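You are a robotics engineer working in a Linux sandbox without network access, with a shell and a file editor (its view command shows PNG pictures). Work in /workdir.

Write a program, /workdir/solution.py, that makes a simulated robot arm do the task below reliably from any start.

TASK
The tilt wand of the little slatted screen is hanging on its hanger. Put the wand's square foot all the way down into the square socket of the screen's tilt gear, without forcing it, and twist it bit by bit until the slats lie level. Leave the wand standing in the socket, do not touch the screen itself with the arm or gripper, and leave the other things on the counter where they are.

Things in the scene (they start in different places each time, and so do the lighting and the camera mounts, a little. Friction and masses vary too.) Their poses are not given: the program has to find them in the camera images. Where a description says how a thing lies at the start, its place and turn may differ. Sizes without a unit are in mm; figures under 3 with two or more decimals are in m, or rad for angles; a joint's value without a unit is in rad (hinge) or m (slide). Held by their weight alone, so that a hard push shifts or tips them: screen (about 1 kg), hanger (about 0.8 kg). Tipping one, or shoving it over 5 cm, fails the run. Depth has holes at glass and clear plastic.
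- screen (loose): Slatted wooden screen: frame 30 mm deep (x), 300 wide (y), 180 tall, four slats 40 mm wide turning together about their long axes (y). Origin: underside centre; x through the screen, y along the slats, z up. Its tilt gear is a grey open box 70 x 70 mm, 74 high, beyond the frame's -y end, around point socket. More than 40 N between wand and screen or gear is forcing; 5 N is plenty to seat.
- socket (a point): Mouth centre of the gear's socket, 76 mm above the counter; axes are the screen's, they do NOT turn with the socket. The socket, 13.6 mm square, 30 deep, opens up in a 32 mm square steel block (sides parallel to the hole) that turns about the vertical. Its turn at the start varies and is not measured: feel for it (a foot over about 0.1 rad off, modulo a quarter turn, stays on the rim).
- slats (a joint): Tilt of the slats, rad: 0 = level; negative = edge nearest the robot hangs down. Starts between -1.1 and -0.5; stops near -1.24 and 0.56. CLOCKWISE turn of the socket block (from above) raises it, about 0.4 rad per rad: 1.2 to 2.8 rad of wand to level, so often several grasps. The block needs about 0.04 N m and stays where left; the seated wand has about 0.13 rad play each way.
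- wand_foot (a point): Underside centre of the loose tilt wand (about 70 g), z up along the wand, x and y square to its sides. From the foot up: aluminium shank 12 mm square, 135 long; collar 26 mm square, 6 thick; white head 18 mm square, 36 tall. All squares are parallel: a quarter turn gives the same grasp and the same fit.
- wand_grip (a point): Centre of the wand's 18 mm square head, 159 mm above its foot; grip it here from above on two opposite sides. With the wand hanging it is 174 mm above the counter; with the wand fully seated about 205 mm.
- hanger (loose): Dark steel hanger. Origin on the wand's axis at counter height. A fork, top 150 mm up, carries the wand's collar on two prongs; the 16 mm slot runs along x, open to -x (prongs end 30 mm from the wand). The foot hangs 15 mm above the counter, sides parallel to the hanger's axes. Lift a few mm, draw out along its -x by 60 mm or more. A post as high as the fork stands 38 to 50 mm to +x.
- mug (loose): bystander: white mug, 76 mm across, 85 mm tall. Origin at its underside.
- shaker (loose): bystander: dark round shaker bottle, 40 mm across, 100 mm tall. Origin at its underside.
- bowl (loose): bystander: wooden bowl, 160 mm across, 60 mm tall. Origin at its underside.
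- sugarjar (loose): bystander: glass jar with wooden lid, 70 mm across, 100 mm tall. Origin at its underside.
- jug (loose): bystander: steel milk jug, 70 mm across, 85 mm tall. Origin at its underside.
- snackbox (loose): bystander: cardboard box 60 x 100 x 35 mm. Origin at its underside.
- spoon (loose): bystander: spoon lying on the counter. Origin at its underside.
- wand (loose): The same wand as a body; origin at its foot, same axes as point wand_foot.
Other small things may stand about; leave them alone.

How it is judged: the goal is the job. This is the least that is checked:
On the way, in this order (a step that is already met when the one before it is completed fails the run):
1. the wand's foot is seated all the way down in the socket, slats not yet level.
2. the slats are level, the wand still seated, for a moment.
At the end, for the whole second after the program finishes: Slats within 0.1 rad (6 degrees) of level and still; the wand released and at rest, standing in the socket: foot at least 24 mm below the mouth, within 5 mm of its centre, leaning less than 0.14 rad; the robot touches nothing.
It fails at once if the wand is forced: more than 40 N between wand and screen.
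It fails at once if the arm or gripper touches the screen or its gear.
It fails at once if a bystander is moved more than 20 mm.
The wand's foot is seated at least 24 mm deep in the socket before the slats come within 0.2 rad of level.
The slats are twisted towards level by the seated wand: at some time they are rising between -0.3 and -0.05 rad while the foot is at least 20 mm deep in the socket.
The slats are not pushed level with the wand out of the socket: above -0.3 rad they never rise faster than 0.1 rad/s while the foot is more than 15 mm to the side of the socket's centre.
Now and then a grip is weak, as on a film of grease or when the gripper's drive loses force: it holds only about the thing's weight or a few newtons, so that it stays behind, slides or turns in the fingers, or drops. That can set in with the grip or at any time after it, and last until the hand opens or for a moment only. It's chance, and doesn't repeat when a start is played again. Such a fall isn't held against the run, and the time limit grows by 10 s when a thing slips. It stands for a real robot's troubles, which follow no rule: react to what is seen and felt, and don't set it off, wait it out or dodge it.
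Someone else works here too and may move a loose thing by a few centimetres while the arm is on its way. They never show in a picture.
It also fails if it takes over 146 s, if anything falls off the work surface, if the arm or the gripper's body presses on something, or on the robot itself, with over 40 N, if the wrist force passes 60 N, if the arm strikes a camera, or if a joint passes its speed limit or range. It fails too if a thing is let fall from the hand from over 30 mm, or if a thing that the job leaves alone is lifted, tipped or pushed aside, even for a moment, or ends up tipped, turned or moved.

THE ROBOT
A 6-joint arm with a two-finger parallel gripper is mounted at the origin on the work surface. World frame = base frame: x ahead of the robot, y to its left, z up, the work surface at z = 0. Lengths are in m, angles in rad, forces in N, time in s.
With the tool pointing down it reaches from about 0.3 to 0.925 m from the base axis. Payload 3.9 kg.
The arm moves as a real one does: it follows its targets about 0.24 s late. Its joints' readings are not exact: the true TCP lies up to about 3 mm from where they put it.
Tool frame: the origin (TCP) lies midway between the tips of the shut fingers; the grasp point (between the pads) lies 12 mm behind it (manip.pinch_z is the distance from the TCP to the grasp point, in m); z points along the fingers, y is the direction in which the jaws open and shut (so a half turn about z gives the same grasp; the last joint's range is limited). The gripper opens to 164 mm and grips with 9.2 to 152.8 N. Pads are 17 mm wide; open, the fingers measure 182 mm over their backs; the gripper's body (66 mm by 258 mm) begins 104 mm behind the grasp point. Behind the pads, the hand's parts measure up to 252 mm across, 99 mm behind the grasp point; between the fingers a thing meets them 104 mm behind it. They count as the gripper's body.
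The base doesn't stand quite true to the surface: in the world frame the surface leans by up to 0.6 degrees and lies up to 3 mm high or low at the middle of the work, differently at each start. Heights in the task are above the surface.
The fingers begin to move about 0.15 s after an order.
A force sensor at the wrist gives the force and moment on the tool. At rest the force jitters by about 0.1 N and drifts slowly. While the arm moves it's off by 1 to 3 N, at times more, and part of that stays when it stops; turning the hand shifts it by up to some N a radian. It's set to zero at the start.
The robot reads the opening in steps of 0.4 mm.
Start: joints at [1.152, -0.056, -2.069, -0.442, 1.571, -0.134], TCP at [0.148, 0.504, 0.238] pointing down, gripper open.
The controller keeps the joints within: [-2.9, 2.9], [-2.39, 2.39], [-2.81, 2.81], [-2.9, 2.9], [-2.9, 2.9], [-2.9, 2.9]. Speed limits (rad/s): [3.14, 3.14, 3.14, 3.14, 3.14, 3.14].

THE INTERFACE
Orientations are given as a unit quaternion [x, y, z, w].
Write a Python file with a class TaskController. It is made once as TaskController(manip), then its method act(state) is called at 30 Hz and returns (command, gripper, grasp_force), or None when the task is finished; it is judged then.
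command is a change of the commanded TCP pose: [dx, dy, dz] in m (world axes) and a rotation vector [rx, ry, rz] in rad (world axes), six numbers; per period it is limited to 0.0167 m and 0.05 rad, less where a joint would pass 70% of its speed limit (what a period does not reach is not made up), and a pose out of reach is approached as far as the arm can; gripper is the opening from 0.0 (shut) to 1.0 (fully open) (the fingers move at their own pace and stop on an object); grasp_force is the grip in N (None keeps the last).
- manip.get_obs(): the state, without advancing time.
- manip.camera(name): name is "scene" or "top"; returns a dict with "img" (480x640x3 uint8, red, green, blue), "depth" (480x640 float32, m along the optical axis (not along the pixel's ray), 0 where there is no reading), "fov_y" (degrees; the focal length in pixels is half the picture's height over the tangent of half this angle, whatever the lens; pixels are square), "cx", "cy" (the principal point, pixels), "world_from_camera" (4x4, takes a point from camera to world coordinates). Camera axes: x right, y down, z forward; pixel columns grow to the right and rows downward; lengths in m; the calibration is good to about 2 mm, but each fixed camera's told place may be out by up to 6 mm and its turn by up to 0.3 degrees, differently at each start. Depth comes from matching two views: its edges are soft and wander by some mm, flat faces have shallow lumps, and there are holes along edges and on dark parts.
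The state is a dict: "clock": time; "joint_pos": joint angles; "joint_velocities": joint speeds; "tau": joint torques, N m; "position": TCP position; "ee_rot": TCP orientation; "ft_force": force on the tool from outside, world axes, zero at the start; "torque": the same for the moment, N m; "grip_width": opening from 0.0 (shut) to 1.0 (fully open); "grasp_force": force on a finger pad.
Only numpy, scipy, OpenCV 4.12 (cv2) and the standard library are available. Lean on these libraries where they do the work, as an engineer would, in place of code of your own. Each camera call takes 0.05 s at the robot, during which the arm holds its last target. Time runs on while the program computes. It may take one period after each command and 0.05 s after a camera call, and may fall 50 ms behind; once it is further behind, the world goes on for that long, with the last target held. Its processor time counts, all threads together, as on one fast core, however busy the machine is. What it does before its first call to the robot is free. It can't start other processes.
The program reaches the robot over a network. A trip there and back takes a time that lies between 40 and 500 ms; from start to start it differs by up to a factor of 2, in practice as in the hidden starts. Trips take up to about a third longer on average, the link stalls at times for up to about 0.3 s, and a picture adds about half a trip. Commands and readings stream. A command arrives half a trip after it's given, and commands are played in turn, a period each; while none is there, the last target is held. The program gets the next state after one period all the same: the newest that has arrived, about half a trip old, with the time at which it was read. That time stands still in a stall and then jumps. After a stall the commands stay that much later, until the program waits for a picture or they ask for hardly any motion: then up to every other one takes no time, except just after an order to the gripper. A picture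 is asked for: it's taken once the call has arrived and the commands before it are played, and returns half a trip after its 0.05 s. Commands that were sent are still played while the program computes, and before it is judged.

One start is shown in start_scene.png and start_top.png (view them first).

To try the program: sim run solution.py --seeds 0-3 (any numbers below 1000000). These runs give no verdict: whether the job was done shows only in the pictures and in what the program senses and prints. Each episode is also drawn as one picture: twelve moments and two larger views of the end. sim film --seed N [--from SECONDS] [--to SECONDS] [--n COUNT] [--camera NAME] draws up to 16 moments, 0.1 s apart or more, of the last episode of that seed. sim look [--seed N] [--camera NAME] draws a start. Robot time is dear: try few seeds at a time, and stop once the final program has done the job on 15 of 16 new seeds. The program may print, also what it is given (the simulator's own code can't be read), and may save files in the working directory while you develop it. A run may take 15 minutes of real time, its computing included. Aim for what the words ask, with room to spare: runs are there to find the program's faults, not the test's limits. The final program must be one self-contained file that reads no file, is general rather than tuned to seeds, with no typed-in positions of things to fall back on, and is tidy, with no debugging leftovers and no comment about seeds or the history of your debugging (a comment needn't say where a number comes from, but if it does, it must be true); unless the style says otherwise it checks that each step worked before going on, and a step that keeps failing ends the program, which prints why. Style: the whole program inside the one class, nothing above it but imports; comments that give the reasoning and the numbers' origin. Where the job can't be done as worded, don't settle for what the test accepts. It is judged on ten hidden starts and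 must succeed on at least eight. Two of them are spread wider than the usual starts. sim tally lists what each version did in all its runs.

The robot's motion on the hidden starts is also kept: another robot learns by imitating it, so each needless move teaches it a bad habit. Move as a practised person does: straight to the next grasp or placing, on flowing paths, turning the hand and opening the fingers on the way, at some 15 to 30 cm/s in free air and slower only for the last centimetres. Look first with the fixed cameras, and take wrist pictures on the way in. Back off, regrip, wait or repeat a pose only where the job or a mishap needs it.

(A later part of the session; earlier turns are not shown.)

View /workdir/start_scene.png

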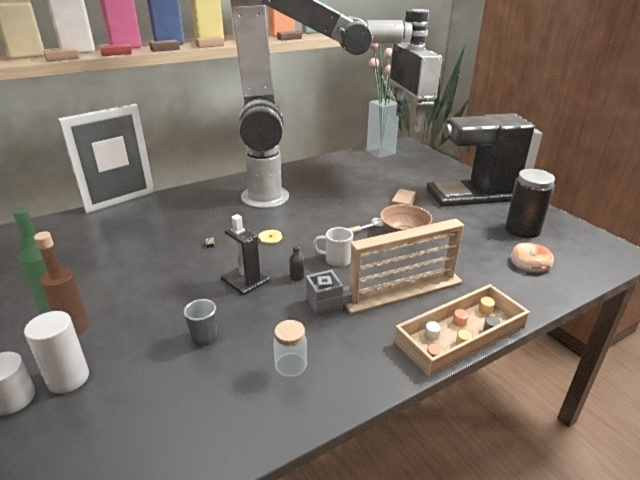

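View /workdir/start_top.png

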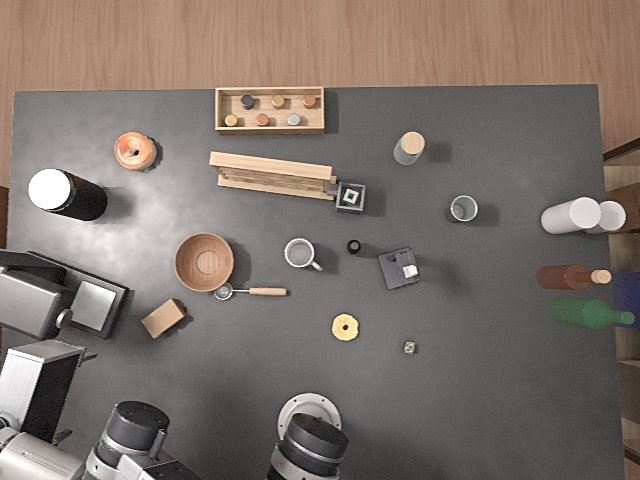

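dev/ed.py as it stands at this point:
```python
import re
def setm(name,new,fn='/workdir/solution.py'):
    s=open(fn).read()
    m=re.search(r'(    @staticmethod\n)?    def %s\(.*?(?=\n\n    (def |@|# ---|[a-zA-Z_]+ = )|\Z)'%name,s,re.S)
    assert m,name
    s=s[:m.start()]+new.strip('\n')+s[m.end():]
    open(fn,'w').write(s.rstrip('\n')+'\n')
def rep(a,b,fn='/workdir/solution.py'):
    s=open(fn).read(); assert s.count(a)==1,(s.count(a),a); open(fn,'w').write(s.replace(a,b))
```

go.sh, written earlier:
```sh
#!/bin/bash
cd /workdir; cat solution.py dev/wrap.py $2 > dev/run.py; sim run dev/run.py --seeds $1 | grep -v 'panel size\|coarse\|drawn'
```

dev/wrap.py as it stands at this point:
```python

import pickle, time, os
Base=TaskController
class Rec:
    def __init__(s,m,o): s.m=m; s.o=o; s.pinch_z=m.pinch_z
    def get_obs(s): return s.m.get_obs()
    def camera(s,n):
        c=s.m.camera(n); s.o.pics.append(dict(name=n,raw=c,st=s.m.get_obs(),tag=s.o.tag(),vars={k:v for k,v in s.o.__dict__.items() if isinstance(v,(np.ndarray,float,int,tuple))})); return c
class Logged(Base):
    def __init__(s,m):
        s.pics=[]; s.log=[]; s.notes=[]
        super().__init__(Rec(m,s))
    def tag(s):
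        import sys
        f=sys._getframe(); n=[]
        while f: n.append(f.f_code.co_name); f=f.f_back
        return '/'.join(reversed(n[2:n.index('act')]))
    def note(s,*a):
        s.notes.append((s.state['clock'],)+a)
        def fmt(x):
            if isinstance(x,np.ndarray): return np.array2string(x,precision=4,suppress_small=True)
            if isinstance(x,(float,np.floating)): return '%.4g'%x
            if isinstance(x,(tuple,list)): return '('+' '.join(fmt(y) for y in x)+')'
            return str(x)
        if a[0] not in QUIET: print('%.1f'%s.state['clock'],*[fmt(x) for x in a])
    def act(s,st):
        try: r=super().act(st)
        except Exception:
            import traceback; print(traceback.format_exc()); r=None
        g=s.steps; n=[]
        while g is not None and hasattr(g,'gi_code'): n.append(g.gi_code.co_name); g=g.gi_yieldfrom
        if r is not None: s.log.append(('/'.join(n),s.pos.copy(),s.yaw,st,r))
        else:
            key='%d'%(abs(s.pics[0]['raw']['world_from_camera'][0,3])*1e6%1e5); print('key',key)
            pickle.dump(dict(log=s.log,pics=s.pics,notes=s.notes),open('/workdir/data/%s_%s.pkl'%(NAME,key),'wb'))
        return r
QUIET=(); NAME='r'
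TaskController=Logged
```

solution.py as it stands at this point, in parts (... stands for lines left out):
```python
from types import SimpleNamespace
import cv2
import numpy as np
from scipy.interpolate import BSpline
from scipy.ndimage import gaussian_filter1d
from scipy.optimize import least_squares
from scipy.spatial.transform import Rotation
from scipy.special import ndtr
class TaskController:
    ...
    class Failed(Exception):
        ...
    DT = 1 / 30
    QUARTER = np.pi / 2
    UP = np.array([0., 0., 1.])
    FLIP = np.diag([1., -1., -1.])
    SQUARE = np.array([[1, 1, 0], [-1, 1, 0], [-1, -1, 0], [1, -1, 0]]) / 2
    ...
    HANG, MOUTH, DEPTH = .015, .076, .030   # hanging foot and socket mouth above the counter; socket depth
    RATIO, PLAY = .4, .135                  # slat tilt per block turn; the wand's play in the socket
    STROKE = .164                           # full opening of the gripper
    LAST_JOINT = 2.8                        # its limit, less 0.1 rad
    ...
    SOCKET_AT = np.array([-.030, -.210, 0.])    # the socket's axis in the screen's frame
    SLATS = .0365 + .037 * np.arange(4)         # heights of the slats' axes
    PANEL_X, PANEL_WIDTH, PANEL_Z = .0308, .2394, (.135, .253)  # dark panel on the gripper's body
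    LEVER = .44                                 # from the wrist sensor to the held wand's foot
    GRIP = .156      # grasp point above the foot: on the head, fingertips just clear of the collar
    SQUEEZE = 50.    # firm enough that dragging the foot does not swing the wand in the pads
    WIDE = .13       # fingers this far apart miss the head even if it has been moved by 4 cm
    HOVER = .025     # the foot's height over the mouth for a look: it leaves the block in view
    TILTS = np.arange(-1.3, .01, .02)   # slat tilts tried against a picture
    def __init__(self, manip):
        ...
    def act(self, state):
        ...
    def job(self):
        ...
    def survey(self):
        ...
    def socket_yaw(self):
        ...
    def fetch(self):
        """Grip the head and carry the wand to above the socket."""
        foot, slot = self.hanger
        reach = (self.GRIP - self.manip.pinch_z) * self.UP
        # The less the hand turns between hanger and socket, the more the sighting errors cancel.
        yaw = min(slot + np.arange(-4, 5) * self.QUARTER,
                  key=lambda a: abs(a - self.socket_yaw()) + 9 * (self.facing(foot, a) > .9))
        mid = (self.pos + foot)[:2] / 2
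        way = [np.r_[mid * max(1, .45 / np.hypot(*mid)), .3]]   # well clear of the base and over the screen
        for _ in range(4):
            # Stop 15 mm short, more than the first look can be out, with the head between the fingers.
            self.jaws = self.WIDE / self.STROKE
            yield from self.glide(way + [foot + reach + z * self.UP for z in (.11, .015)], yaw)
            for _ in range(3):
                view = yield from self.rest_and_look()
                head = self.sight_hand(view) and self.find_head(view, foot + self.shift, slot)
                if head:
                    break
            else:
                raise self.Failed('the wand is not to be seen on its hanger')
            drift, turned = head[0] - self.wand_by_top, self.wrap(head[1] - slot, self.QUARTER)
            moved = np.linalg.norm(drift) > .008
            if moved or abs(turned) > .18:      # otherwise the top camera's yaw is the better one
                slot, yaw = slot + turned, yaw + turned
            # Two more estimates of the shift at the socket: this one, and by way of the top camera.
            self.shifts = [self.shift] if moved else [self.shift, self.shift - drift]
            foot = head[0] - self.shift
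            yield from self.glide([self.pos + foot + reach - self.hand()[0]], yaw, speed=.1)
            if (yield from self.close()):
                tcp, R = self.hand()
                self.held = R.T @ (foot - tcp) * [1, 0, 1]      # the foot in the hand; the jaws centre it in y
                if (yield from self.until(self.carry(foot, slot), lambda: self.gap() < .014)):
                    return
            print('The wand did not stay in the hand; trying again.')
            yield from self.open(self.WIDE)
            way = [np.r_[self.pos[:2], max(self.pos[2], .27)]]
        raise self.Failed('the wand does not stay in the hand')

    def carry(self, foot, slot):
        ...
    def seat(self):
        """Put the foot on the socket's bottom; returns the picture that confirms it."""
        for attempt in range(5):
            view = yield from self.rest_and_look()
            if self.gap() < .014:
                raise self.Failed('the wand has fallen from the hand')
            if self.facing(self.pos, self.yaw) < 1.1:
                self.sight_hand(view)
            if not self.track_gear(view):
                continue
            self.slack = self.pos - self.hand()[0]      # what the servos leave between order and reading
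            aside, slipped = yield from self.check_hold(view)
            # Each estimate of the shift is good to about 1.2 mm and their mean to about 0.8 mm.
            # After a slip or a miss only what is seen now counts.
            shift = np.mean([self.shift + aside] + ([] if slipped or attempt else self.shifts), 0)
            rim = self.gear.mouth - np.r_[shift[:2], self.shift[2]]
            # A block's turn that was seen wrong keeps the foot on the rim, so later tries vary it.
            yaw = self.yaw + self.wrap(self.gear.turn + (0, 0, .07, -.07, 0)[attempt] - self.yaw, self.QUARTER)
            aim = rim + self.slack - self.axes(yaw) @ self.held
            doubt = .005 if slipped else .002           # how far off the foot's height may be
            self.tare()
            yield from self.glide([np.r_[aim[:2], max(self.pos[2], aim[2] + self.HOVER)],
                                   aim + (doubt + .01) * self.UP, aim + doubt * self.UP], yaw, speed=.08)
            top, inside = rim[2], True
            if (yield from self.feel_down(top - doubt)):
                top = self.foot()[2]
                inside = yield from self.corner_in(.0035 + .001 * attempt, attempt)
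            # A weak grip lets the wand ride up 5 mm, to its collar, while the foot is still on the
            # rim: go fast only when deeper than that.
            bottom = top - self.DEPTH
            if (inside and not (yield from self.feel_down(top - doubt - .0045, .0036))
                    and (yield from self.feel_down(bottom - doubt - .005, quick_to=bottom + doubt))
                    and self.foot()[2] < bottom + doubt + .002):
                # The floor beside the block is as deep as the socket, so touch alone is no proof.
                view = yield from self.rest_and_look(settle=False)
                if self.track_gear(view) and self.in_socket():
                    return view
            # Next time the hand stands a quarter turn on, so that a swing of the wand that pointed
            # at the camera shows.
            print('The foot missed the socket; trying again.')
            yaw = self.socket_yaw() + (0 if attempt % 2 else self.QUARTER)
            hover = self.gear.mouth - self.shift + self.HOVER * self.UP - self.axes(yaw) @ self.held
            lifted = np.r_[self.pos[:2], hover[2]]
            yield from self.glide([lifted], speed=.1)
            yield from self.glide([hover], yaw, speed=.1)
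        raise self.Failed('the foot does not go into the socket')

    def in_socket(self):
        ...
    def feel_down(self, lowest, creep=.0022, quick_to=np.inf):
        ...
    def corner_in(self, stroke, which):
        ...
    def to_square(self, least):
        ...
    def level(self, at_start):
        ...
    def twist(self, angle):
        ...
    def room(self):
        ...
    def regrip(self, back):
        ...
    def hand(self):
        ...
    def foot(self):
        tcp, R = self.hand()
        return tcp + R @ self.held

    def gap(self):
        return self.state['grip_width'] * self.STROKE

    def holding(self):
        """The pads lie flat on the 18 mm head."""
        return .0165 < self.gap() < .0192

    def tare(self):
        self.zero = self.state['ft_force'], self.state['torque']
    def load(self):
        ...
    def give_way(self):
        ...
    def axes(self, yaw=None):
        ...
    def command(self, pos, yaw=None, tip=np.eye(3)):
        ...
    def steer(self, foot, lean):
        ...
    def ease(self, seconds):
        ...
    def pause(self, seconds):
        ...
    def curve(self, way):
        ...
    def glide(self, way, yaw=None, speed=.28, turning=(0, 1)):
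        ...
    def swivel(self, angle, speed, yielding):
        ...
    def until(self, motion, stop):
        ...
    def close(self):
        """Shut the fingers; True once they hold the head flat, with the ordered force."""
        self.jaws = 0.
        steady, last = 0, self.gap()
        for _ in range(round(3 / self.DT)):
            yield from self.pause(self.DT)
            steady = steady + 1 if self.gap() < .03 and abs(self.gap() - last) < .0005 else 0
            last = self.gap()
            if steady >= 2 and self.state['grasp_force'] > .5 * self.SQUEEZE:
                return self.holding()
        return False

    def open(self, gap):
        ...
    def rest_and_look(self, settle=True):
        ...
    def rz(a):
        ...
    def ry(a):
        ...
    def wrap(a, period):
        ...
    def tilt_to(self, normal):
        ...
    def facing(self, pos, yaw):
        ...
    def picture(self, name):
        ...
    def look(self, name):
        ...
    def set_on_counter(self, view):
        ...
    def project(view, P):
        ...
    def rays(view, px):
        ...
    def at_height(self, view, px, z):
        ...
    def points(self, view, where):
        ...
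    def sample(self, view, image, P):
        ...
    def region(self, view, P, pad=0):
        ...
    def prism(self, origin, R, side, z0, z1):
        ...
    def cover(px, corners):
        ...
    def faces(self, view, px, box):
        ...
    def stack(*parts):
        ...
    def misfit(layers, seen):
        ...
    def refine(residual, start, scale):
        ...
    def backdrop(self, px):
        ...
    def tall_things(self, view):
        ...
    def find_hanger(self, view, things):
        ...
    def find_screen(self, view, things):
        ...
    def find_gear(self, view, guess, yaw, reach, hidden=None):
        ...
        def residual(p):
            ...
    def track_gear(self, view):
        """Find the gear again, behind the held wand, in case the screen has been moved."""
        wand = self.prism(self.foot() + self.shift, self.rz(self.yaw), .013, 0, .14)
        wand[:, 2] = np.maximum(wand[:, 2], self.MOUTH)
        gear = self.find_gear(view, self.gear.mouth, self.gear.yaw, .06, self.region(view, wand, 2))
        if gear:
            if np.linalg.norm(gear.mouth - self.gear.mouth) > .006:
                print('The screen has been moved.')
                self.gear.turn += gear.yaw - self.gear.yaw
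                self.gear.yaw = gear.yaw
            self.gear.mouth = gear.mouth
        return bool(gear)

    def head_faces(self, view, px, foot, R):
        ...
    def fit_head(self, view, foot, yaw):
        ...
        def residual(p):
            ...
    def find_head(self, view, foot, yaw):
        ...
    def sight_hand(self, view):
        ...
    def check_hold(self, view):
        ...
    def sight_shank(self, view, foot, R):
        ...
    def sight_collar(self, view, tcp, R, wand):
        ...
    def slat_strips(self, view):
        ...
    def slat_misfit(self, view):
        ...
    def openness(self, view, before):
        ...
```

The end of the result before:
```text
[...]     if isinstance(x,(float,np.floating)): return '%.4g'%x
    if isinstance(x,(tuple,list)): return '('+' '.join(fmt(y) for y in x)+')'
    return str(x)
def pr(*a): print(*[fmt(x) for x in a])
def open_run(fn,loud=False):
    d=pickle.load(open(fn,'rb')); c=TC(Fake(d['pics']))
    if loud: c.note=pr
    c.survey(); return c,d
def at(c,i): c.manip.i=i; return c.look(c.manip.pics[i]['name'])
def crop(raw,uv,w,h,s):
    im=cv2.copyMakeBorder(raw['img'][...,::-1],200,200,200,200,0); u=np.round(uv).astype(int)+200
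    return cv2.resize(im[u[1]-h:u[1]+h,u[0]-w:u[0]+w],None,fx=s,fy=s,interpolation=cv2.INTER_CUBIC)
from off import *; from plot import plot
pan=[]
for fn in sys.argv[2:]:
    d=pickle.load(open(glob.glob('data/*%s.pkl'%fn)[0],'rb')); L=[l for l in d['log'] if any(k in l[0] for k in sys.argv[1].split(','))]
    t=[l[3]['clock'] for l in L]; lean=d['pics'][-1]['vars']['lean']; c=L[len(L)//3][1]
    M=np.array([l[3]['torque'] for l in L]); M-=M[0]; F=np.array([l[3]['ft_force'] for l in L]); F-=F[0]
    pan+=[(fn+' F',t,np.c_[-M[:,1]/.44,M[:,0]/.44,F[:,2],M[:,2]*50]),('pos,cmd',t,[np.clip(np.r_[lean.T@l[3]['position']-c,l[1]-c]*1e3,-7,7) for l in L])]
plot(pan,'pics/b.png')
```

```bash
cd /workdir && cp solution.py dev/v4.py && python3 - <<'E'
import sys; sys.path.insert(0,'dev')
from ed import *
rep("self.gear.mouth) > .006:","self.gear.mouth) > .009:")
s=open('dev/wrap.py').read()
s=s.replace("    def act(s,st):","""    def sight_hand(s,v):
        r=super().sight_hand(v); s.note('hand',r,s.shift*1e3); return r
    def find_head(s,v,f,y):
        r=super().find_head(v,f,y); s.note('head',r and ((r[0]-f)*1e3,r[1]-y)); return r
    def feel_down(s,*a,**k):
        r=yield from super().feel_down(*a,**k); s.note('feel',r,'%.1f'%((s.foot()+s.shift-s.gear.mouth)[2]*1e3),(s.foot()+s.shift-s.gear.mouth)[:2]*1e3); return r
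    def corner_in(s,*a):
        r=yield from super().corner_in(*a); s.note('corner',r); return r
    def close(s):
        r=yield from super().close(); s.note('close',r,s.gap()*1e3); return r
    def twist(s,a):
        r=yield from super().twist(a); s.note('twist',a,r[0]); return r
    def act(s,st):""")
open('dev/wrap.py','w').write(s)
E
dev/go.sh 23,27,28
```

```text
seed 23: ran (47.32 s, 0.33 s of it while the program computed)
  peaks (forces smoothed over 0.04 s; joint_speed as a share of its limit): {'wrist_N': 14.35, 'joint_speed': 0.38}; upsets: ['screen was moved 27 mm at 20.0 s']
  printed:
    7.1 hand True [-3.4574  5.1145 -0.3179]
    7.1 head ([1.6899 2.5324 0.3179] -0.04241)
    9.4 close True 17.9
    13.5 hand True [-4.4211  3.9122 -0.8131]
    17.0 feel False -2.0 [-0.6145 -1.275 ]
    18.5 feel False -6.5 [-0.604  -1.3456]
    22.7 feel True -32.3 [-0.2361 -1.4742]
    The screen has been moved.
    The foot missed the socket; trying again.
    31.2 feel False -2.0 [-1.2587 -1.8727]
    32.9 feel False -6.6 [-1.2441 -1.8762]
    36.1 feel True -30.5 [-0.9931 -1.9416]
    41.2 twist 1.791 1.791
    Slats seen at -0.32 rad; by the block -0.34 rad.
    43.7 twist 0.8523 0.8523
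    Done: the slats are level and the wand stands in the socket.
    key 79306
seed 27: ran (38.01 s, 0.29 s of it while the program computed)
  peaks (forces smoothed over 0.04 s; joint_speed as a share of its limit): {'wrist_N': 11.68, 'joint_speed': 0.42}
  printed:
    6.7 hand True [10.1854  4.2501 -0.5768]
    6.7 head ([-2.7632  1.5329  0.5768] 0.09913)
    8.7 close True 17.9
    12.5 hand True [ 6.5155  1.6508 -1.1781]
    15.4 feel True -0.9 [-1.2824 -1.6111]
    19.7 corner True
    21.1 feel False -7.4 [-1.0746 -2.843 ]
    24.2 feel True -30.8 [-0.7883 -2.912 ]
    28.3 twist 1.429 1.429
    Slats seen at -0.38 rad; by the block -0.40 rad.
    32.0 close True 17.9
    34.5 twist 1.006 1.006
    Done: the slats are level and the wand stands in the socket.
    key 63810
seed 28: ran (44.71 s, 0.36 s of it while the program computed)
  peaks (forces smoothed over 0.04 s; joint_speed as a share of its limit): {'wrist_N': 13.85, 'joint_speed': 0.26}
  printed:
    7.5 hand True [ 1.0792  6.459  -1.2449]
    7.5 head ([ 2.2885 -5.8672  1.2449] -0.03127)
    9.7 close True 17.9
    The wand did not stay in the hand; trying again.
    15.2 hand True [ 1.3606  6.2973 -1.047 ]
    15.2 head ([-1.326   0.8484 -0.1979] -0.02401)
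    17.4 close True 17.9
    21.8 hand True [ 1.2696  4.1411 -1.1633]
    24.9 feel True -0.6 [-0.7926 -1.0527]
    29.4 corner True
    31.3 feel False -7.2 [ 0.2778 -1.6417]
    34.4 feel True -30.6 [ 0.648  -1.6691]
    37.8 twist 0.2332 0.2332
    Slats seen at -0.48 rad; by the block -0.48 rad.
    40.8 twist 1.211 1.211
    Done: the slats are level and the wand stands in the socket.
    key 85754
3 run
```

```bash
cd /workdir && ls -t pics | head; sim film --seed 28 --from 8.5 --to 13 --n 16 --camera scene; python3 - <<'E'
import pickle,numpy as np
d=pickle.load(open('data/r_85754.pkl','rb'))
for l in d['log']:
    st=l[3]
    if 9.0<st['clock']<13: print('%.2f'%st['clock'],l[0].split('/')[-2:],np.round(st['position'],4),'%.1f %.1f'%(st['grip_width']*164,st['grasp_force']),np.round(st['ft_force'],1))
E
```

```text
film_41_28.png
film_41_27.png
film_41_23.png
a.png
b.png
part_1_23.png
film_38_26.png
film_38_25.png
film_38_24.png
film_38_23.png
picture: /workdir/pics/part_2_28.png
9.01 ['close', 'pause'] [ 0.5193 -0.3119  0.1625] 107.8 0.0 [-0.4  0.1  0.4]
9.04 ['close', 'pause'] [ 0.5193 -0.3119  0.1625] 103.0 0.0 [-0.3  0.   0.3]
9.07 ['close', 'pause'] [ 0.5193 -0.3119  0.1625] 97.9 0.0 [-0.5 -0.1  0.2]
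9.11 ['close', 'pause'] [ 0.5193 -0.3119  0.1624] 93.1 0.0 [-0.5  0.   0.3]
9.14 ['close', 'pause'] [ 0.5193 -0.3119  0.1624] 87.9 0.0 [-0.4  0.1  0.3]
9.18 ['close', 'pause'] [ 0.5193 -0.3119  0.1624] 83.2 0.0 [-0.3 -0.   0.2]
9.28 ['close', 'pause'] [ 0.5193 -0.3119  0.1624] 66.8 0.0 [-0.5 -0.1  0.3]
9.32 ['close', 'pause'] [ 0.5193 -0.312   0.1624] 62.1 0.0 [-0.5 -0.1  0.3]
9.35 ['close', 'pause'] [ 0.5193 -0.312   0.1624] 56.9 0.0 [-0.4 -0.2  0.4]
9.38 ['close', 'pause'] [ 0.5193 -0.312   0.1624] 52.1 0.0 [-0.3 -0.   0.3]
9.42 ['close', 'pause'] [ 0.5193 -0.312   0.1624] 46.9 0.0 [-0.5 -0.1  0.2]
9.45 ['close', 'pause'] [ 0.5193 -0.312   0.1624] 42.2 0.0 [-0.5 -0.1  0.4]
9.48 ['close', 'pause'] [ 0.5193 -0.3119  0.1623] 37.0 0.0 [-0.5 -0.   0.3]
9.52 ['close', 'pause'] [ 0.5193 -0.3119  0.1623] 32.2 0.0 [-0.4 -0.2  0.3]
9.55 ['close', 'pause'] [ 0.5193 -0.312   0.1624] 27.1 0.0 [-0.5 -0.   0.2]
9.58 ['close', 'pause'] [ 0.5193 -0.3119  0.1623] 22.3 0.0 [-0.3 -0.2  0.2]
9.62 ['close', 'pause'] [ 0.5193 -0.312   0.1624] 17.9 47.3 [-1.8 -2.1  1.1]
9.64 ['close', 'pause'] [ 0.5193 -0.3119  0.1623] 17.9 49.9 [-0.5 -0.2 -0.5]
9.65 ['fetch', 'until'] [ 0.5193 -0.312   0.1623] 17.9 49.9 [-0.4 -0.  -0. ]
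9.68 ['fetch', 'until'] [ 0.5193 -0.3119  0.1623] 17.9 49.9 [-0.3  0.   0.2]
9.72 ['fetch', 'until'] [ 0.5193 -0.3119  0.1623] 17.9 49.9 [-0.4  0.   0.1]
9.75 ['fetch', 'until'] [ 0.5193 -0.312   0.1623] 17.9 49.9 [-0.3 -0.1  0.1]
9.78 ['fetch', 'until'] [ 0.5193 -0.3119  0.1623] 17.9 49.9 [-0.5  0.   0. ]
9.82 ['fetch', 'until'] [ 0.5193 -0.3119  0.1623] 17.9 37.4 [-0.7 -0.3  0.8]
9.85 ['fetch', 'until'] [ 0.5193 -0.3119  0.1623] 17.9 11.9 [-0.5 -0.2  0.8]
9.88 ['fetch', 'until'] [ 0.5193 -0.312   0.1623] 17.9 4.3 [-0.3  0.1  0.3]
9.95 ['fetch', 'until'] [ 0.5193 -0.312   0.1623] 17.9 2.9 [-0.5 -0.1  0.4]
9.98 ['fetch', 'until'] [ 0.5193 -0.312   0.1623] 17.9 2.8 [-0.4  0.1  0.2]
10.02 ['fetch', 'until'] [ 0.5193 -0.312   0.1624] 17.9 2.8 [-0.4  0.1  0.3]
10.05 ['fetch', 'until'] [ 0.5193 -0.312   0.1623] 17.9 2.8 [-0.5  0.   0.2]
10.08 ['fetch', 'until'] [ 0.5193 -0.3119  0.1623] 17.9 2.8 [-0.4  0.   0.3]
10.12 ['fetch', 'until'] [ 0.5193 -0.3119  0.1624] 17.9 2.8 [-0.2  0.1  0.3]
10.12 ['fetch', 'until'] [ 0.5193 -0.3119  0.1624] 17.9 2.8 [-0.2  0.1  0.3]
10.12 ['fetch', 'until'] [ 0.5193 -0.3119  0.1624] 17.9 2.8 [-0.2  0.1  0.3]
10.15 ['fetch', 'until'] [ 0.5193 -0.312   0.1623] 17.9 2.8 [-0.4 -0.1  0.4]
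10.18 ['fetch', 'until'] [ 0.5193 -0.312   0.1623] 17.9 2.8 [-0.4 -0.2  0.1]
10.22 ['fetch', 'until'] [ 0.5193 -0.3119  0.1623] 17.9 2.8 [-0.4 -0.1  0.3]
10.25 ['fetch', 'until'] [ 0.5193 -0.312   0.1623] 17.9 2.8 [-0.4  0.   0.3]
10.28 ['fetch', 'until'] [ 0.5193 -0.3119  0.1623] 17.9 2.8 [-0.5 -0.   0.5]
10.32 ['fetch', 'until'] [ 0.5193 -0.312   0.1623] 17.9 2.8 [-0.4 -0.1  0.4]
10.35 ['fetch', 'until'] [ 0.5193 -0.3119  0.1623] 17.9 2.8 [-0.3  0.   0.3]
10.42 ['fetch', 'until'] [ 0.5193 -0.312   0.1623] 17.9 2.8 [-0.4  0.1  0.2]
10.45 ['fetch', 'until'] [ 0.5193 -0.3119  0.1623] 17.9 2.8 [ 0.2 -0.3  0.7]
10.48 ['fetch', 'until'] [ 0.519  -0.3117  0.1622] 17.9 2.8 [-0.1 -0.4  0.3]
10.52 ['fetch', 'until'] [ 0.5187 -0.3115  0.1623] 17.9 2.8 [-0.4 -0.1 -1.1]
10.55 ['fetch', 'until'] [ 0.5184 -0.3113  0.1629] 17.9 2.8 [-0.1 -0.2 -1.7]
10.58 ['fetch', 'until'] [ 0.5184 -0.3113  0.164 ] 17.9 2.8 [-0.6  0.2 -1.4]
10.60 ['fetch', 'until'] [ 0.5183 -0.3113  0.1648] 17.9 2.8 [-0.8  0.2 -1.3]
10.63 ['fetch', 'until'] [ 0.5183 -0.3114  0.1667] 17.9 2.8 [-0.4 -0.1 -1.6]
10.67 ['fetch', 'until'] [ 0.5182 -0.3116  0.1693] 17.9 2.8 [ 0.6 -1.1 -1.7]
10.70 ['fetch', 'until'] [ 0.518  -0.3117  0.1724] 17.9 2.8 [ 0.5 -0.6 -1.3]
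10.73 ['fetch', 'until'] [ 0.5176 -0.3119  0.1759] 17.9 2.8 [-0.4  0.1 -2.1]
10.77 ['fetch', 'until'] [ 0.517  -0.3121  0.18  ] 17.9 2.8 [ 0.2 -0.7 -1.5]
10.80 ['fetch', 'until'] [ 0.5162 -0.3125  0.1847] 17.9 2.8 [ 0.9 -0.4 -1.8]
10.88 ['fetch', 'until'] [ 0.5126 -0.3134  0.1981] 9.5 0.0 [ 0.   0.7 -1. ]
10.92 ['fetch', 'until'] [ 0.5105 -0.3139  0.2043] 4.8 0.0 [ 1.7 -0.2 -0.9]
10.95 ['fetch', 'until'] [ 0.508  -0.3146  0.2107] 2.4 0.0 [ 1.2  0.2 -0.7]
10.98 ['fetch', 'until'] [ 0.5052 -0.3152  0.2172] 1.2 0.0 [ 1.4 -0.4 -0.1]
11.02 ['fetch', 'until'] [ 0.5018 -0.316   0.2238] 0.4 0.0 [-0.1 -1.1  0.3]
11.05 ['fetch', 'until'] [ 0.4982 -0.3169  0.2305] 0.4 0.0 [ 0.  -0.5  2.1]
11.07 ['open', 'pause'] [ 0.4953 -0.3175  0.2355] 0.4 0.0 [-0.3 -1.1  1.4]
11.11 ['open', 'pause'] [ 0.4911 -0.3183  0.242 ] 0.4 0.0 [-0.6 -2.5  0.5]
11.14 ['open', 'pause'] [ 0.487  -0.3189  0.2486] 0.4 0.0 [-0.2 -1.2  1.9]
11.18 ['open', 'pause'] [ 0.4828 -0.3194  0.255 ] 0.4 0.0 [ 0.3 -0.5  1. ]
11.21 ['open', 'pause'] [ 0.479  -0.3195  0.2615] 0.4 0.0 [-0.8 -0.5  0.2]
11.24 ['open', 'pause'] [ 0.4755 -0.3193  0.2679] 0.4 0.0 [-1.3 -0.6  0.3]
11.28 ['open', 'pause'] [ 0.4726 -0.3186  0.2741] 0.4 0.0 [-0.3 -1.  -0.9]
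11.29 ['open', 'pause'] [ 0.4713 -0.3181  0.277 ] 0.4 0.0 [-0.7 -1.3  0.7]
11.29 ['open', 'pause'] [ 0.4713 -0.3181  0.277 ] 0.4 0.0 [-0.7 -1.3  0.7]
11.29 ['open', 'pause'] [ 0.4713 -0.3181  0.277 ] 0.4 0.0 [-0.7 -1.3  0.7]
11.29 ['open', 'pause'] [ 0.4713 -0.3181  0.277 ] 0.4 0.0 [-0.7 -1.3  0.7]
11.30 ['open', 'pause'] [ 0.4708 -0.3177  0.2785] 0.4 0.0 [-0.8 -1.1  1. ]
11.33 ['open', 'pause'] [ 0.4689 -0.3162  0.2843] 0.4 0.0 [0.7 0.4 1.7]
11.37 ['open', 'pause'] [ 0.4677 -0.3143  0.2899] 0.4 0.0 [-1.  -1.2  1.4]
11.40 ['open', 'pause'] [ 0.4674 -0.3117  0.2951] 0.4 0.0 [-0.8 -1.4  1.7]
11.43 ['open', 'pause'] [ 0.4679 -0.3086  0.2998] 0.4 0.0 [-1.1 -0.7  2.2]
11.47 ['open', 'pause'] [ 0.4693 -0.3048  0.3042] 0.4 0.0 [-1.4 -0.3  2.5]
11.50 ['open', 'pause'] [ 0.4714 -0.3007  0.3082] 0.4 0.0 [-1.4 -0.4  1.8]
11.62 ['open', 'pause'] [ 0.4825 -0.2835  0.3199] 0.4 0.0 [-0.4  0.6  1.5]
11.66 ['open', 'pause'] [ 0.4854 -0.2793  0.322 ] 0.4 0.0 [0.7 1.3 1.7]
11.69 ['open', 'pause'] [ 0.4881 -0.2754  0.324 ] 0.4 0.0 [0.3 1.  0.5]
11.72 ['open', 'pause'] [ 0.4904 -0.2721  0.3258] 0.4 0.0 [1.3 0.1 0.8]
11.76 ['open', 'pause'] [ 0.4924 -0.2693  0.3272] 0.4 0.0 [0.6 0.3 0.5]
11.84 ['open', 'pause'] [ 0.4956 -0.2646  0.3294] 5.6 0.0 [0.7 0.9 1. ]
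11.88 ['open', 'pause'] [ 0.4964 -0.2634  0.3298] 9.5 0.0 [0.4 0.9 1.1]
11.91 ['open', 'pause'] [ 0.4971 -0.2624  0.3301] 14.3 0.0 [0.  0.7 0.3]
11.94 ['open', 'pause'] [ 0.4975 -0.2617  0.3303] 19.1 0.0 [-0.   0.9  0.6]
11.97 ['open', 'pause'] [ 0.4979 -0.2611  0.3304] 23.9 0.0 [-0.4  0.3  0.1]
12.01 ['open', 'pause'] [ 0.4982 -0.2607  0.3305] 28.6 0.0 [-0.2  0.3 -0.4]
12.04 ['open', 'pause'] [ 0.4984 -0.2604  0.3305] 33.8 0.0 [-0.2  0.3  0.2]
12.07 ['fetch', 'glide'] [ 0.4986 -0.2602  0.3306] 38.6 0.0 [-0.3  0.   0.2]
12.11 ['fetch', 'glide'] [ 0.4988 -0.26    0.3306] 43.8 0.0 [-0.2  0.2  0.2]
12.14 ['fetch', 'glide'] [ 0.4989 -0.2599  0.3307] 48.5 0.0 [-0.3  0.1 -0. ]
12.18 ['fetch', 'glide'] [ 0.4989 -0.2598  0.3307] 53.7 0.0 [-0.3 -0.1  0. ]
12.21 ['fetch', 'glide'] [ 0.499  -0.2597  0.3307] 58.5 0.0 [-0.5 -0.3  0.4]
12.23 ['fetch', 'glide'] [ 0.4991 -0.2596  0.3307] 62.1 0.0 [-0.6 -0.4  0.4]
12.26 ['fetch', 'glide'] [ 0.4991 -0.2596  0.3307] 66.0 0.0 [-0.8 -0.1  0.2]
12.29 ['fetch', 'glide'] [ 0.4991 -0.2595  0.3307] 70.8 0.0 [-0.6  0.   0.2]
12.32 ['fetch', 'glide'] [ 0.4991 -0.2595  0.3308] 76.0 0.0 [-0.5 -0.3  0.4]
12.36 ['fetch', 'glide'] [ 0.4992 -0.2595  0.3307] 80.8 0.0 [-0.7 -0.2  0.4]
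12.39 ['fetch', 'glide'] [ 0.4992 -0.2595  0.3308] 85.9 0.0 [-0.6 -0.1  0.4]
12.43 ['fetch', 'glide'] [ 0.4992 -0.2595  0.3308] 90.7 0.0 [-0.6 -0.3  0.1]
12.46 ['fetch', 'glide'] [ 0.4992 -0.2594  0.3308] 95.9 0.0 [-0.4 -0.3  0.4]
12.52 ['fetch', 'glide'] [ 0.4992 -0.2594  0.3307] 104.6 0.0 [-0.5 -0.3  0.4]
12.55 ['fetch', 'glide'] [ 0.4992 -0.2594  0.3308] 109.4 0.0 [-0.5 -0.2  0.3]
12.58 ['fetch', 'glide'] [ 0.4993 -0.2594  0.3308] 114.2 0.0 [-0.5 -0.3  0.3]
12.62 ['fetch', 'glide'] [ 0.4993 -0.2593  0.3308] 119.4 0.0 [-0.6 -0.3  0.3]
12.65 ['fetch', 'glide'] [ 0.4993 -0.2594  0.3307] 124.1 0.0 [-0.5 -0.3  0.3]
12.68 ['fetch', 'glide'] [ 0.4993 -0.2594  0.3308] 127.3 0.0 [-0.6 -0.2  0.2]
12.71 ['fetch', 'glide'] [ 0.4993 -0.2594  0.3308] 128.1 0.0 [-0.7 -0.2  0.5]
12.72 ['fetch', 'glide'] [ 0.4993 -0.2594  0.3308] 128.9 0.0 [-0.6 -0.1  0.3]
12.76 ['fetch', 'glide'] [ 0.4993 -0.2594  0.3308] 129.3 0.0 [-0.7 -0.2  0.3]
12.79 ['fetch', 'glide'] [ 0.4993 -0.2593  0.3308] 129.7 0.0 [-0.6 -0.3  0.4]
12.82 ['fetch', 'glide'] [ 0.4992 -0.2594  0.3308] 129.7 0.0 [-0.7 -0.3  0.3]
12.86 ['fetch', 'glide'] [ 0.4993 -0.2594  0.3308] 130.1 0.0 [-0.4 -0.2  0.3]
12.89 ['fetch', 'glide'] [ 0.4992 -0.2594  0.3308] 130.1 0.0 [-0.6 -0.3  0.3]
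12.93 ['fetch', 'glide'] [ 0.4992 -0.2594  0.3307] 130.1 0.0 [-0.6 -0.2  0.5]
12.94 ['fetch', 'glide'] [ 0.4992 -0.2594  0.3306] 130.1 0.0 [-0.6 -0.2  0.4]
12.94 ['fetch', 'glide'] [ 0.4992 -0.2594  0.3306] 130.1 0.0 [-0.6 -0.2  0.4]
12.97 ['fetch', 'glide'] [ 0.4993 -0.2594  0.3305] 130.1 0.0 [-0.5 -0.1  0.5]
```

```bash
cd /workdir && python3 - <<'E'
import pickle,numpy as np,glob,os
for fn in sorted(glob.glob('data/*.pkl'),key=os.path.getmtime):
    try: d=pickle.load(open(fn,'rb')); L=d['log']
    except Exception as e: continue
    ev=[]
    for i,l in enumerate(L):
        st=l[3]; g=st['grip_width']*164
        if i>30 and all(x[4][1]==0 for x in L[i-30:i+1]) and 16<g<20 and st['grasp_force']<40 and 'close' not in l[0]: ev.append((round(st['clock'],1),round(st['grasp_force'],1)))
    print(fn,len(L),ev[:2],ev[-1:], len(ev))
E
sim tally
```

View /workdir/pics/film_41_28.png

```text
data/o_51972.pkl 134 [] [] 0
data/o_97484.pkl 133 [] [] 0
data/x2_7294.pkl 1355 [] [] 0
data/f_51972.pkl 1721 [] [] 0
data/x2_97484.pkl 761 [] [] 0
data/x2_80091.pkl 1068 [] [] 0
data/x2_51972.pkl 1220 [] [] 0
data/x2_6675.pkl 1434 [] [] 0
data/r_6675.pkl 709 [] [] 0
data/r_80091.pkl 866 [] [] 0
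data/r_97484.pkl 1361 [] [] 0
data/r_63052.pkl 672 [] [] 0
data/r_72321.pkl 818 [] [] 0
data/r_86359.pkl 1222 [] [] 0
data/r_2856.pkl 1044 [] [] 0
data/inj_66218.pkl 744 [] [] 0
data/inj_71078.pkl 771 [] [] 0
data/inj_73967.pkl 926 [] [] 0
data/inj_96295.pkl 871 [] [] 0
data/r_87415.pkl 770 [] [] 0
data/r_85832.pkl 811 [] [] 0
data/r_70686.pkl 846 [] [] 0
data/r_4243.pkl 876 [] [] 0
data/r_75162.pkl 694 [] [] 0
data/r_99741.pkl 727 [] [] 0
data/r_78488.pkl 738 [] [] 0
data/r_63810.pkl 956 [] [] 0
data/r_79306.pkl 1149 [] [] 0
data/r_85754.pkl 1066 [(9.8, 37.4), (9.8, 11.9)] [(10.8, 2.8)] 31
version 1, dev/cap.py: 4 runs, on seeds 0-3; peak wrist force 0 N, highest fall 0 mm, largest shift of a thing to be left alone 0 mm
version 2, dev/x1.py: 2 runs, on seeds 4-5; peak wrist force 15 N, highest fall 0 mm, largest shift of a thing to be left alone 0 mm
version 3, dev/run_x2.py: 3 runs, on seeds 6-8; peak wrist force 61 N, highest fall 0 mm, largest shift of a thing to be left alone 0 mm
version 4, dev/run_x2.py: 3 runs, on seeds 6-8; peak wrist force 14 N, highest fall 2 mm, largest shift of a thing to be left alone 149 mm
version 5, dev/run_x2.py: 4 runs, on seeds 7-10; peak wrist force 18 N, highest fall 0 mm, largest shift of a thing to be left alone 0 mm
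version 6, dev/run.py: 4 runs, on seeds 8-11; peak wrist force 76 N, highest fall 0 mm, largest shift of a thing to be left alone 0 mm
version 7, dev/run.py: 6 runs, on seeds 8-9,11-14; peak wrist force 14 N, highest fall 0 mm, largest shift of a thing to be left alone 1 mm
version 8, dev/run.py: 4 runs, on seeds 15-18; peak wrist force 12 N, highest fall 0 mm, largest shift of a thing to be left alone 0 mm
version 9, dev/run.py: 8 runs, on seeds 19-26; peak wrist force 14 N, highest fall 0 mm, largest shift of a thing to be left alone 0 mm
version 10, dev/run.py: 3 runs, on seeds 23,27-28; peak wrist force 14 N, highest fall 0 mm, largest shift of a thing to be left alone 1 mm
The program as it stands hasn't run.
```

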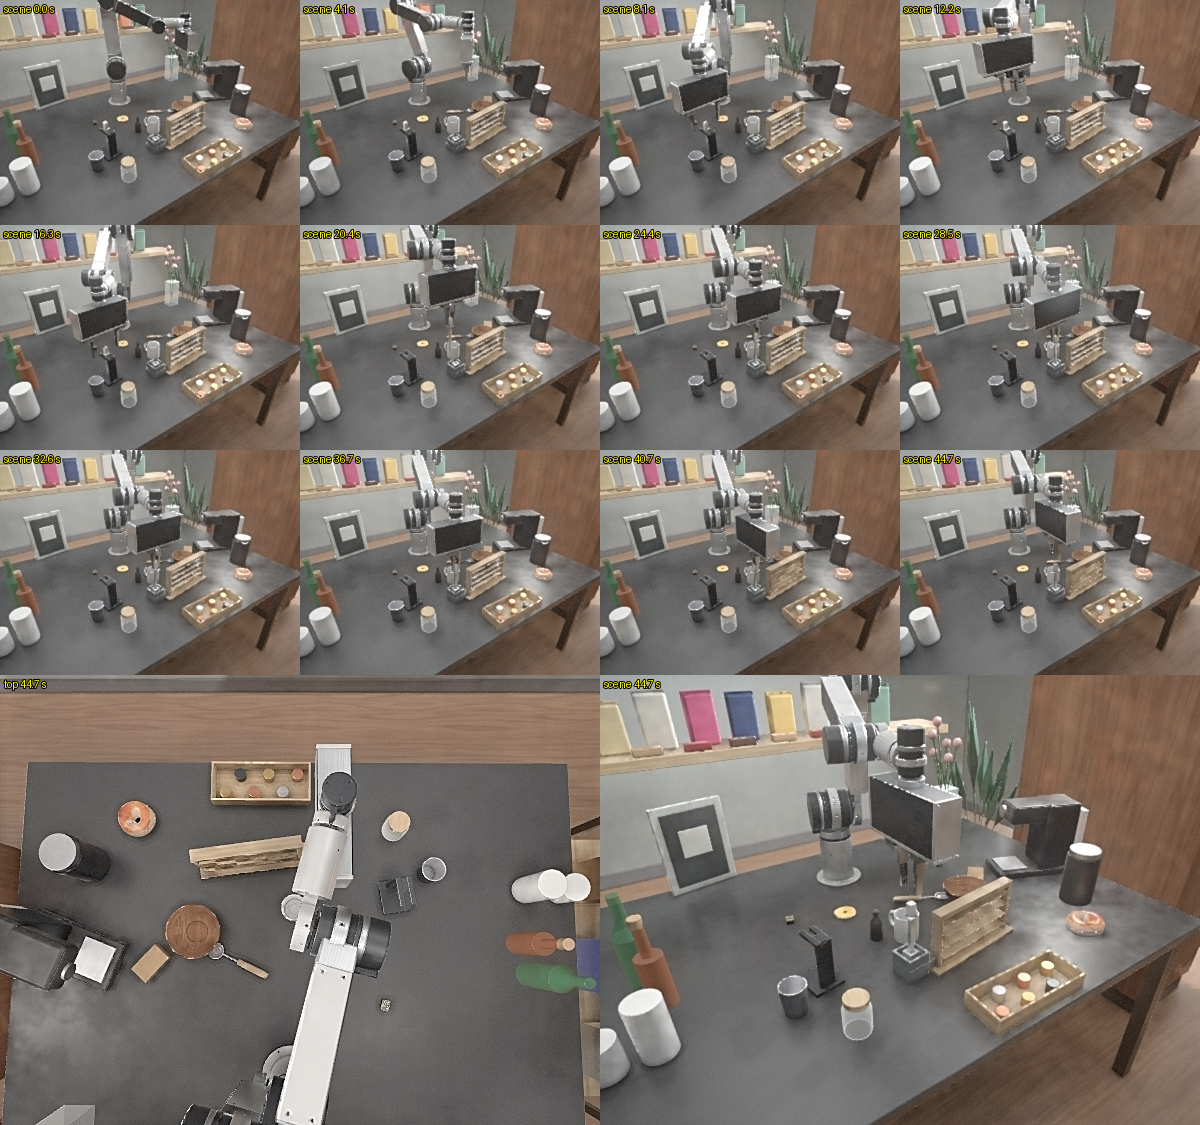

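```bash
cd /workdir && python3 - <<'E'
import sys; sys.path.insert(0,'dev')
from ed import *
rep("""        way = [np.r_[mid * max(1, .45 / np.hypot(*mid)), .3]]   # well clear of the base and over the screen
""","""        # The way leads well clear of the base and over the screen, then straight down.
        way = [np.r_[mid * max(1, .45 / np.hypot(*mid)), .3], foot + reach + .11 * self.UP]
""")
rep("""glide(way + [foot + reach + z * self.UP for z in (.11, .015)], yaw)""","""glide(way + [foot + reach + .015 * self.UP], yaw)""")
rep("""                if (yield from self.until(self.carry(foot, slot), lambda: self.gap() < .014)):
                    return
            print('The wand did not stay in the hand; trying again.')
            yield from self.open(self.WIDE)
            way = [np.r_[self.pos[:2], max(self.pos[2], .27)]]
        raise self.Failed('the wand does not stay in the hand')
""","""                gripped = self.pos
                self.tare()
                # A grip that fades is renewed if the collar is still over the prongs.
                if (yield from self.until(self.carry(foot, slot), lambda: self.empty() or (
                        not self.firm() and np.linalg.norm(self.pos - gripped) < .02))):
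                    return
                if not self.empty():
                    yield from self.glide([np.r_[gripped[:2], self.pos[2]]], speed=.1)
                    yield from self.feel_down(foot[2] + .001, .004)
            print('The grip on the wand did not hold; trying again.')
            yield from self.open(self.WIDE)
            away = np.hypot(*(self.pos - foot)[:2]) > .015
            way = [np.r_[self.pos[:2], max(self.pos[2], .27)], foot + reach + .11 * self.UP] if away else []
        raise self.Failed('the wand does not stay in the hand')
""")
rep("""            if self.gap() < .014:
                raise""","""            if self.empty():
                raise""")
rep("""    def holding(self):""","""    def empty(self):
        return self.gap() < .014

    def firm(self):
        return self.state['grasp_force'] > .5 * self.SQUEEZE

    def holding(self):""")
rep("self.state['grasp_force'] > .5 * self.SQUEEZE:","self.firm():")
E
cat > dev/weak.py <<'E'
NAME='weak'
class TaskController(Logged):
    n=0; t=None
    def close(s):
        r=yield from super().close(); s.n+=1; return r
    def survey(s):
        super().survey()
        e=np.array([.02,-.025,0]); s.hanger=(s.hanger[0]+e,s.hanger[1]); s.wand_by_top=s.wand_by_top+e
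    def act(s,st):
        r=super().act(st)
        if r is not None and s.n==1 and s.jaws==0: return r[0],r[1],9.2
        return r
E
cat > dev/slid.py <<'E'
NAME='slid'
class TaskController(Logged):
    n=0
    def close(s):
        s.n+=1
        if s.n>1: return (yield from super().close())
        p=s.pos.copy(); s.real=None
        yield from s.glide([p+.012*s.UP])
        yield from s.pause(.5)
        r=yield from super().close(); return r
    def carry(s,f,sl):
        s.held=s.held+[0,0,.012]
        yield from super().carry(f,sl)
E
cat > dev/swung.py <<'E'
NAME='swung'
class TaskController(Logged):
    n=0
    def close(s):
        s.n+=1
        if s.n==1:
            for k in s.ease(.6):
                s.pitch=.1*k; yield s.command(s.pos)
            yield from s.pause(.6)
        r=yield from super().close(); return r
    def carry(s,f,sl):
        s.held=np.array([0,0,-np.linalg.norm(s.held)])
        for c in super().carry(f,sl):
            yield c
            if s.pos[2]>.22: s.pitch=max(0,s.pitch-.004)
E
dev/go.sh 29 dev/weak.py; dev/go.sh 30 dev/slid.py; dev/go.sh 31 dev/swung.py
```

```text
seed 29: stopped at 64.04 s: the arm or the gripper's body pressed on something with over 40 N (64.04 s, 0.29 s of it while the program computed)
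  peaks (forces smoothed over 0.04 s; joint_speed as a share of its limit): {'wrist_N': 45.19, 'joint_speed': 0.68}
  printed:
    7.0 hand True [10.5362 -2.3955 -1.7596]
    7.0 head ([-19.8241  25.3837   1.7596] 0.004936)
    9.2 close True 17.9
    13.1 hand True [ 9.9977 -4.5912 -2.5736]
    The wand has swung -0.74 rad and slid 0 mm in the fingers.
    20.8 feel False -5.0 [ 3.3451 -0.6255]
    22.4 feel False -9.6 [ 4.3204 -0.8841]
    31.0 feel False -40.0 [10.0406 -2.6584]
    The foot missed the socket; trying again.
    The wand has swung -0.35 rad and slid 0 mm in the fingers.
    42.5 feel False -5.0 [1.5995 3.8104]
    44.2 feel False -9.6 [1.7499 4.457 ]
    52.8 feel False -40.1 [2.6931 7.9495]
    The foot missed the socket; trying again.
    58.1 hand False [ 9.9977 -4.5912 -2.5736]
    59.8 feel False -3.5 [-42.0281  -1.6883]
    60.1 feel False -6.5 [-34.1267  -1.263 ]
    61.6 feel False -37.1 [-34.5107  -0.6184]
    The foot missed the socket; trying again.
1 run
seed 30: ran (31.06 s, 0.25 s of it while the program computed)
  peaks (forces smoothed over 0.04 s; joint_speed as a share of its limit): {'wrist_N': 9.68, 'joint_speed': 0.26}
  printed:
    5.9 hand True [-1.9218  6.3538  3.8811]
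    5.9 head ([ 4.6847  0.1059 -3.8811] -0.09606)
    8.9 close True 17.51
    13.0 hand True [-0.5066  4.5828  5.7624]
    The wand has swung 0.00 rad and slid 10 mm in the fingers.
    19.3 feel False -5.0 [ 0.2548 -0.0739]
    20.9 feel False -9.5 [ 0.2799 -0.0598]
    23.6 feel True -26.9 [ 0.6585 -0.0804]
    27.7 twist 1.379 1.379
    Done: the slats are level and the wand stands in the socket.
    key 65569
1 run
seed 31: ran (46.78 s, 0.33 s of it while the program computed)
  peaks (forces smoothed over 0.04 s; joint_speed as a share of its limit): {'wrist_N': 14.29, 'joint_speed': 0.39}
  printed:
    6.7 hand True [-5.2136 -1.1496  4.9043]
    6.7 head ([-8.1267 -2.3267 -4.9043] -0.01822)
    10.0 close True 17.9
    14.0 hand True [-7.3428 -1.6418  5.4141]
    16.9 feel True -0.6 [-1.5577 -0.5816]
    22.3 corner False
    The foot missed the socket; trying again.
    The wand has swung -0.12 rad and slid 0 mm in the fingers.
    32.1 feel False -5.1 [0.8197 0.6183]
    33.6 feel False -9.5 [1.2107 0.927 ]
    37.9 feel True -30.3 [1.592  1.1344]
    41.3 twist 0.8058 0.8058
    Slats seen at -0.26 rad; by the block -0.50 rad.
    43.4 twist 0.65 0.65
    Done: the slats are level and the wand stands in the socket.
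    key 60028
1 run
```

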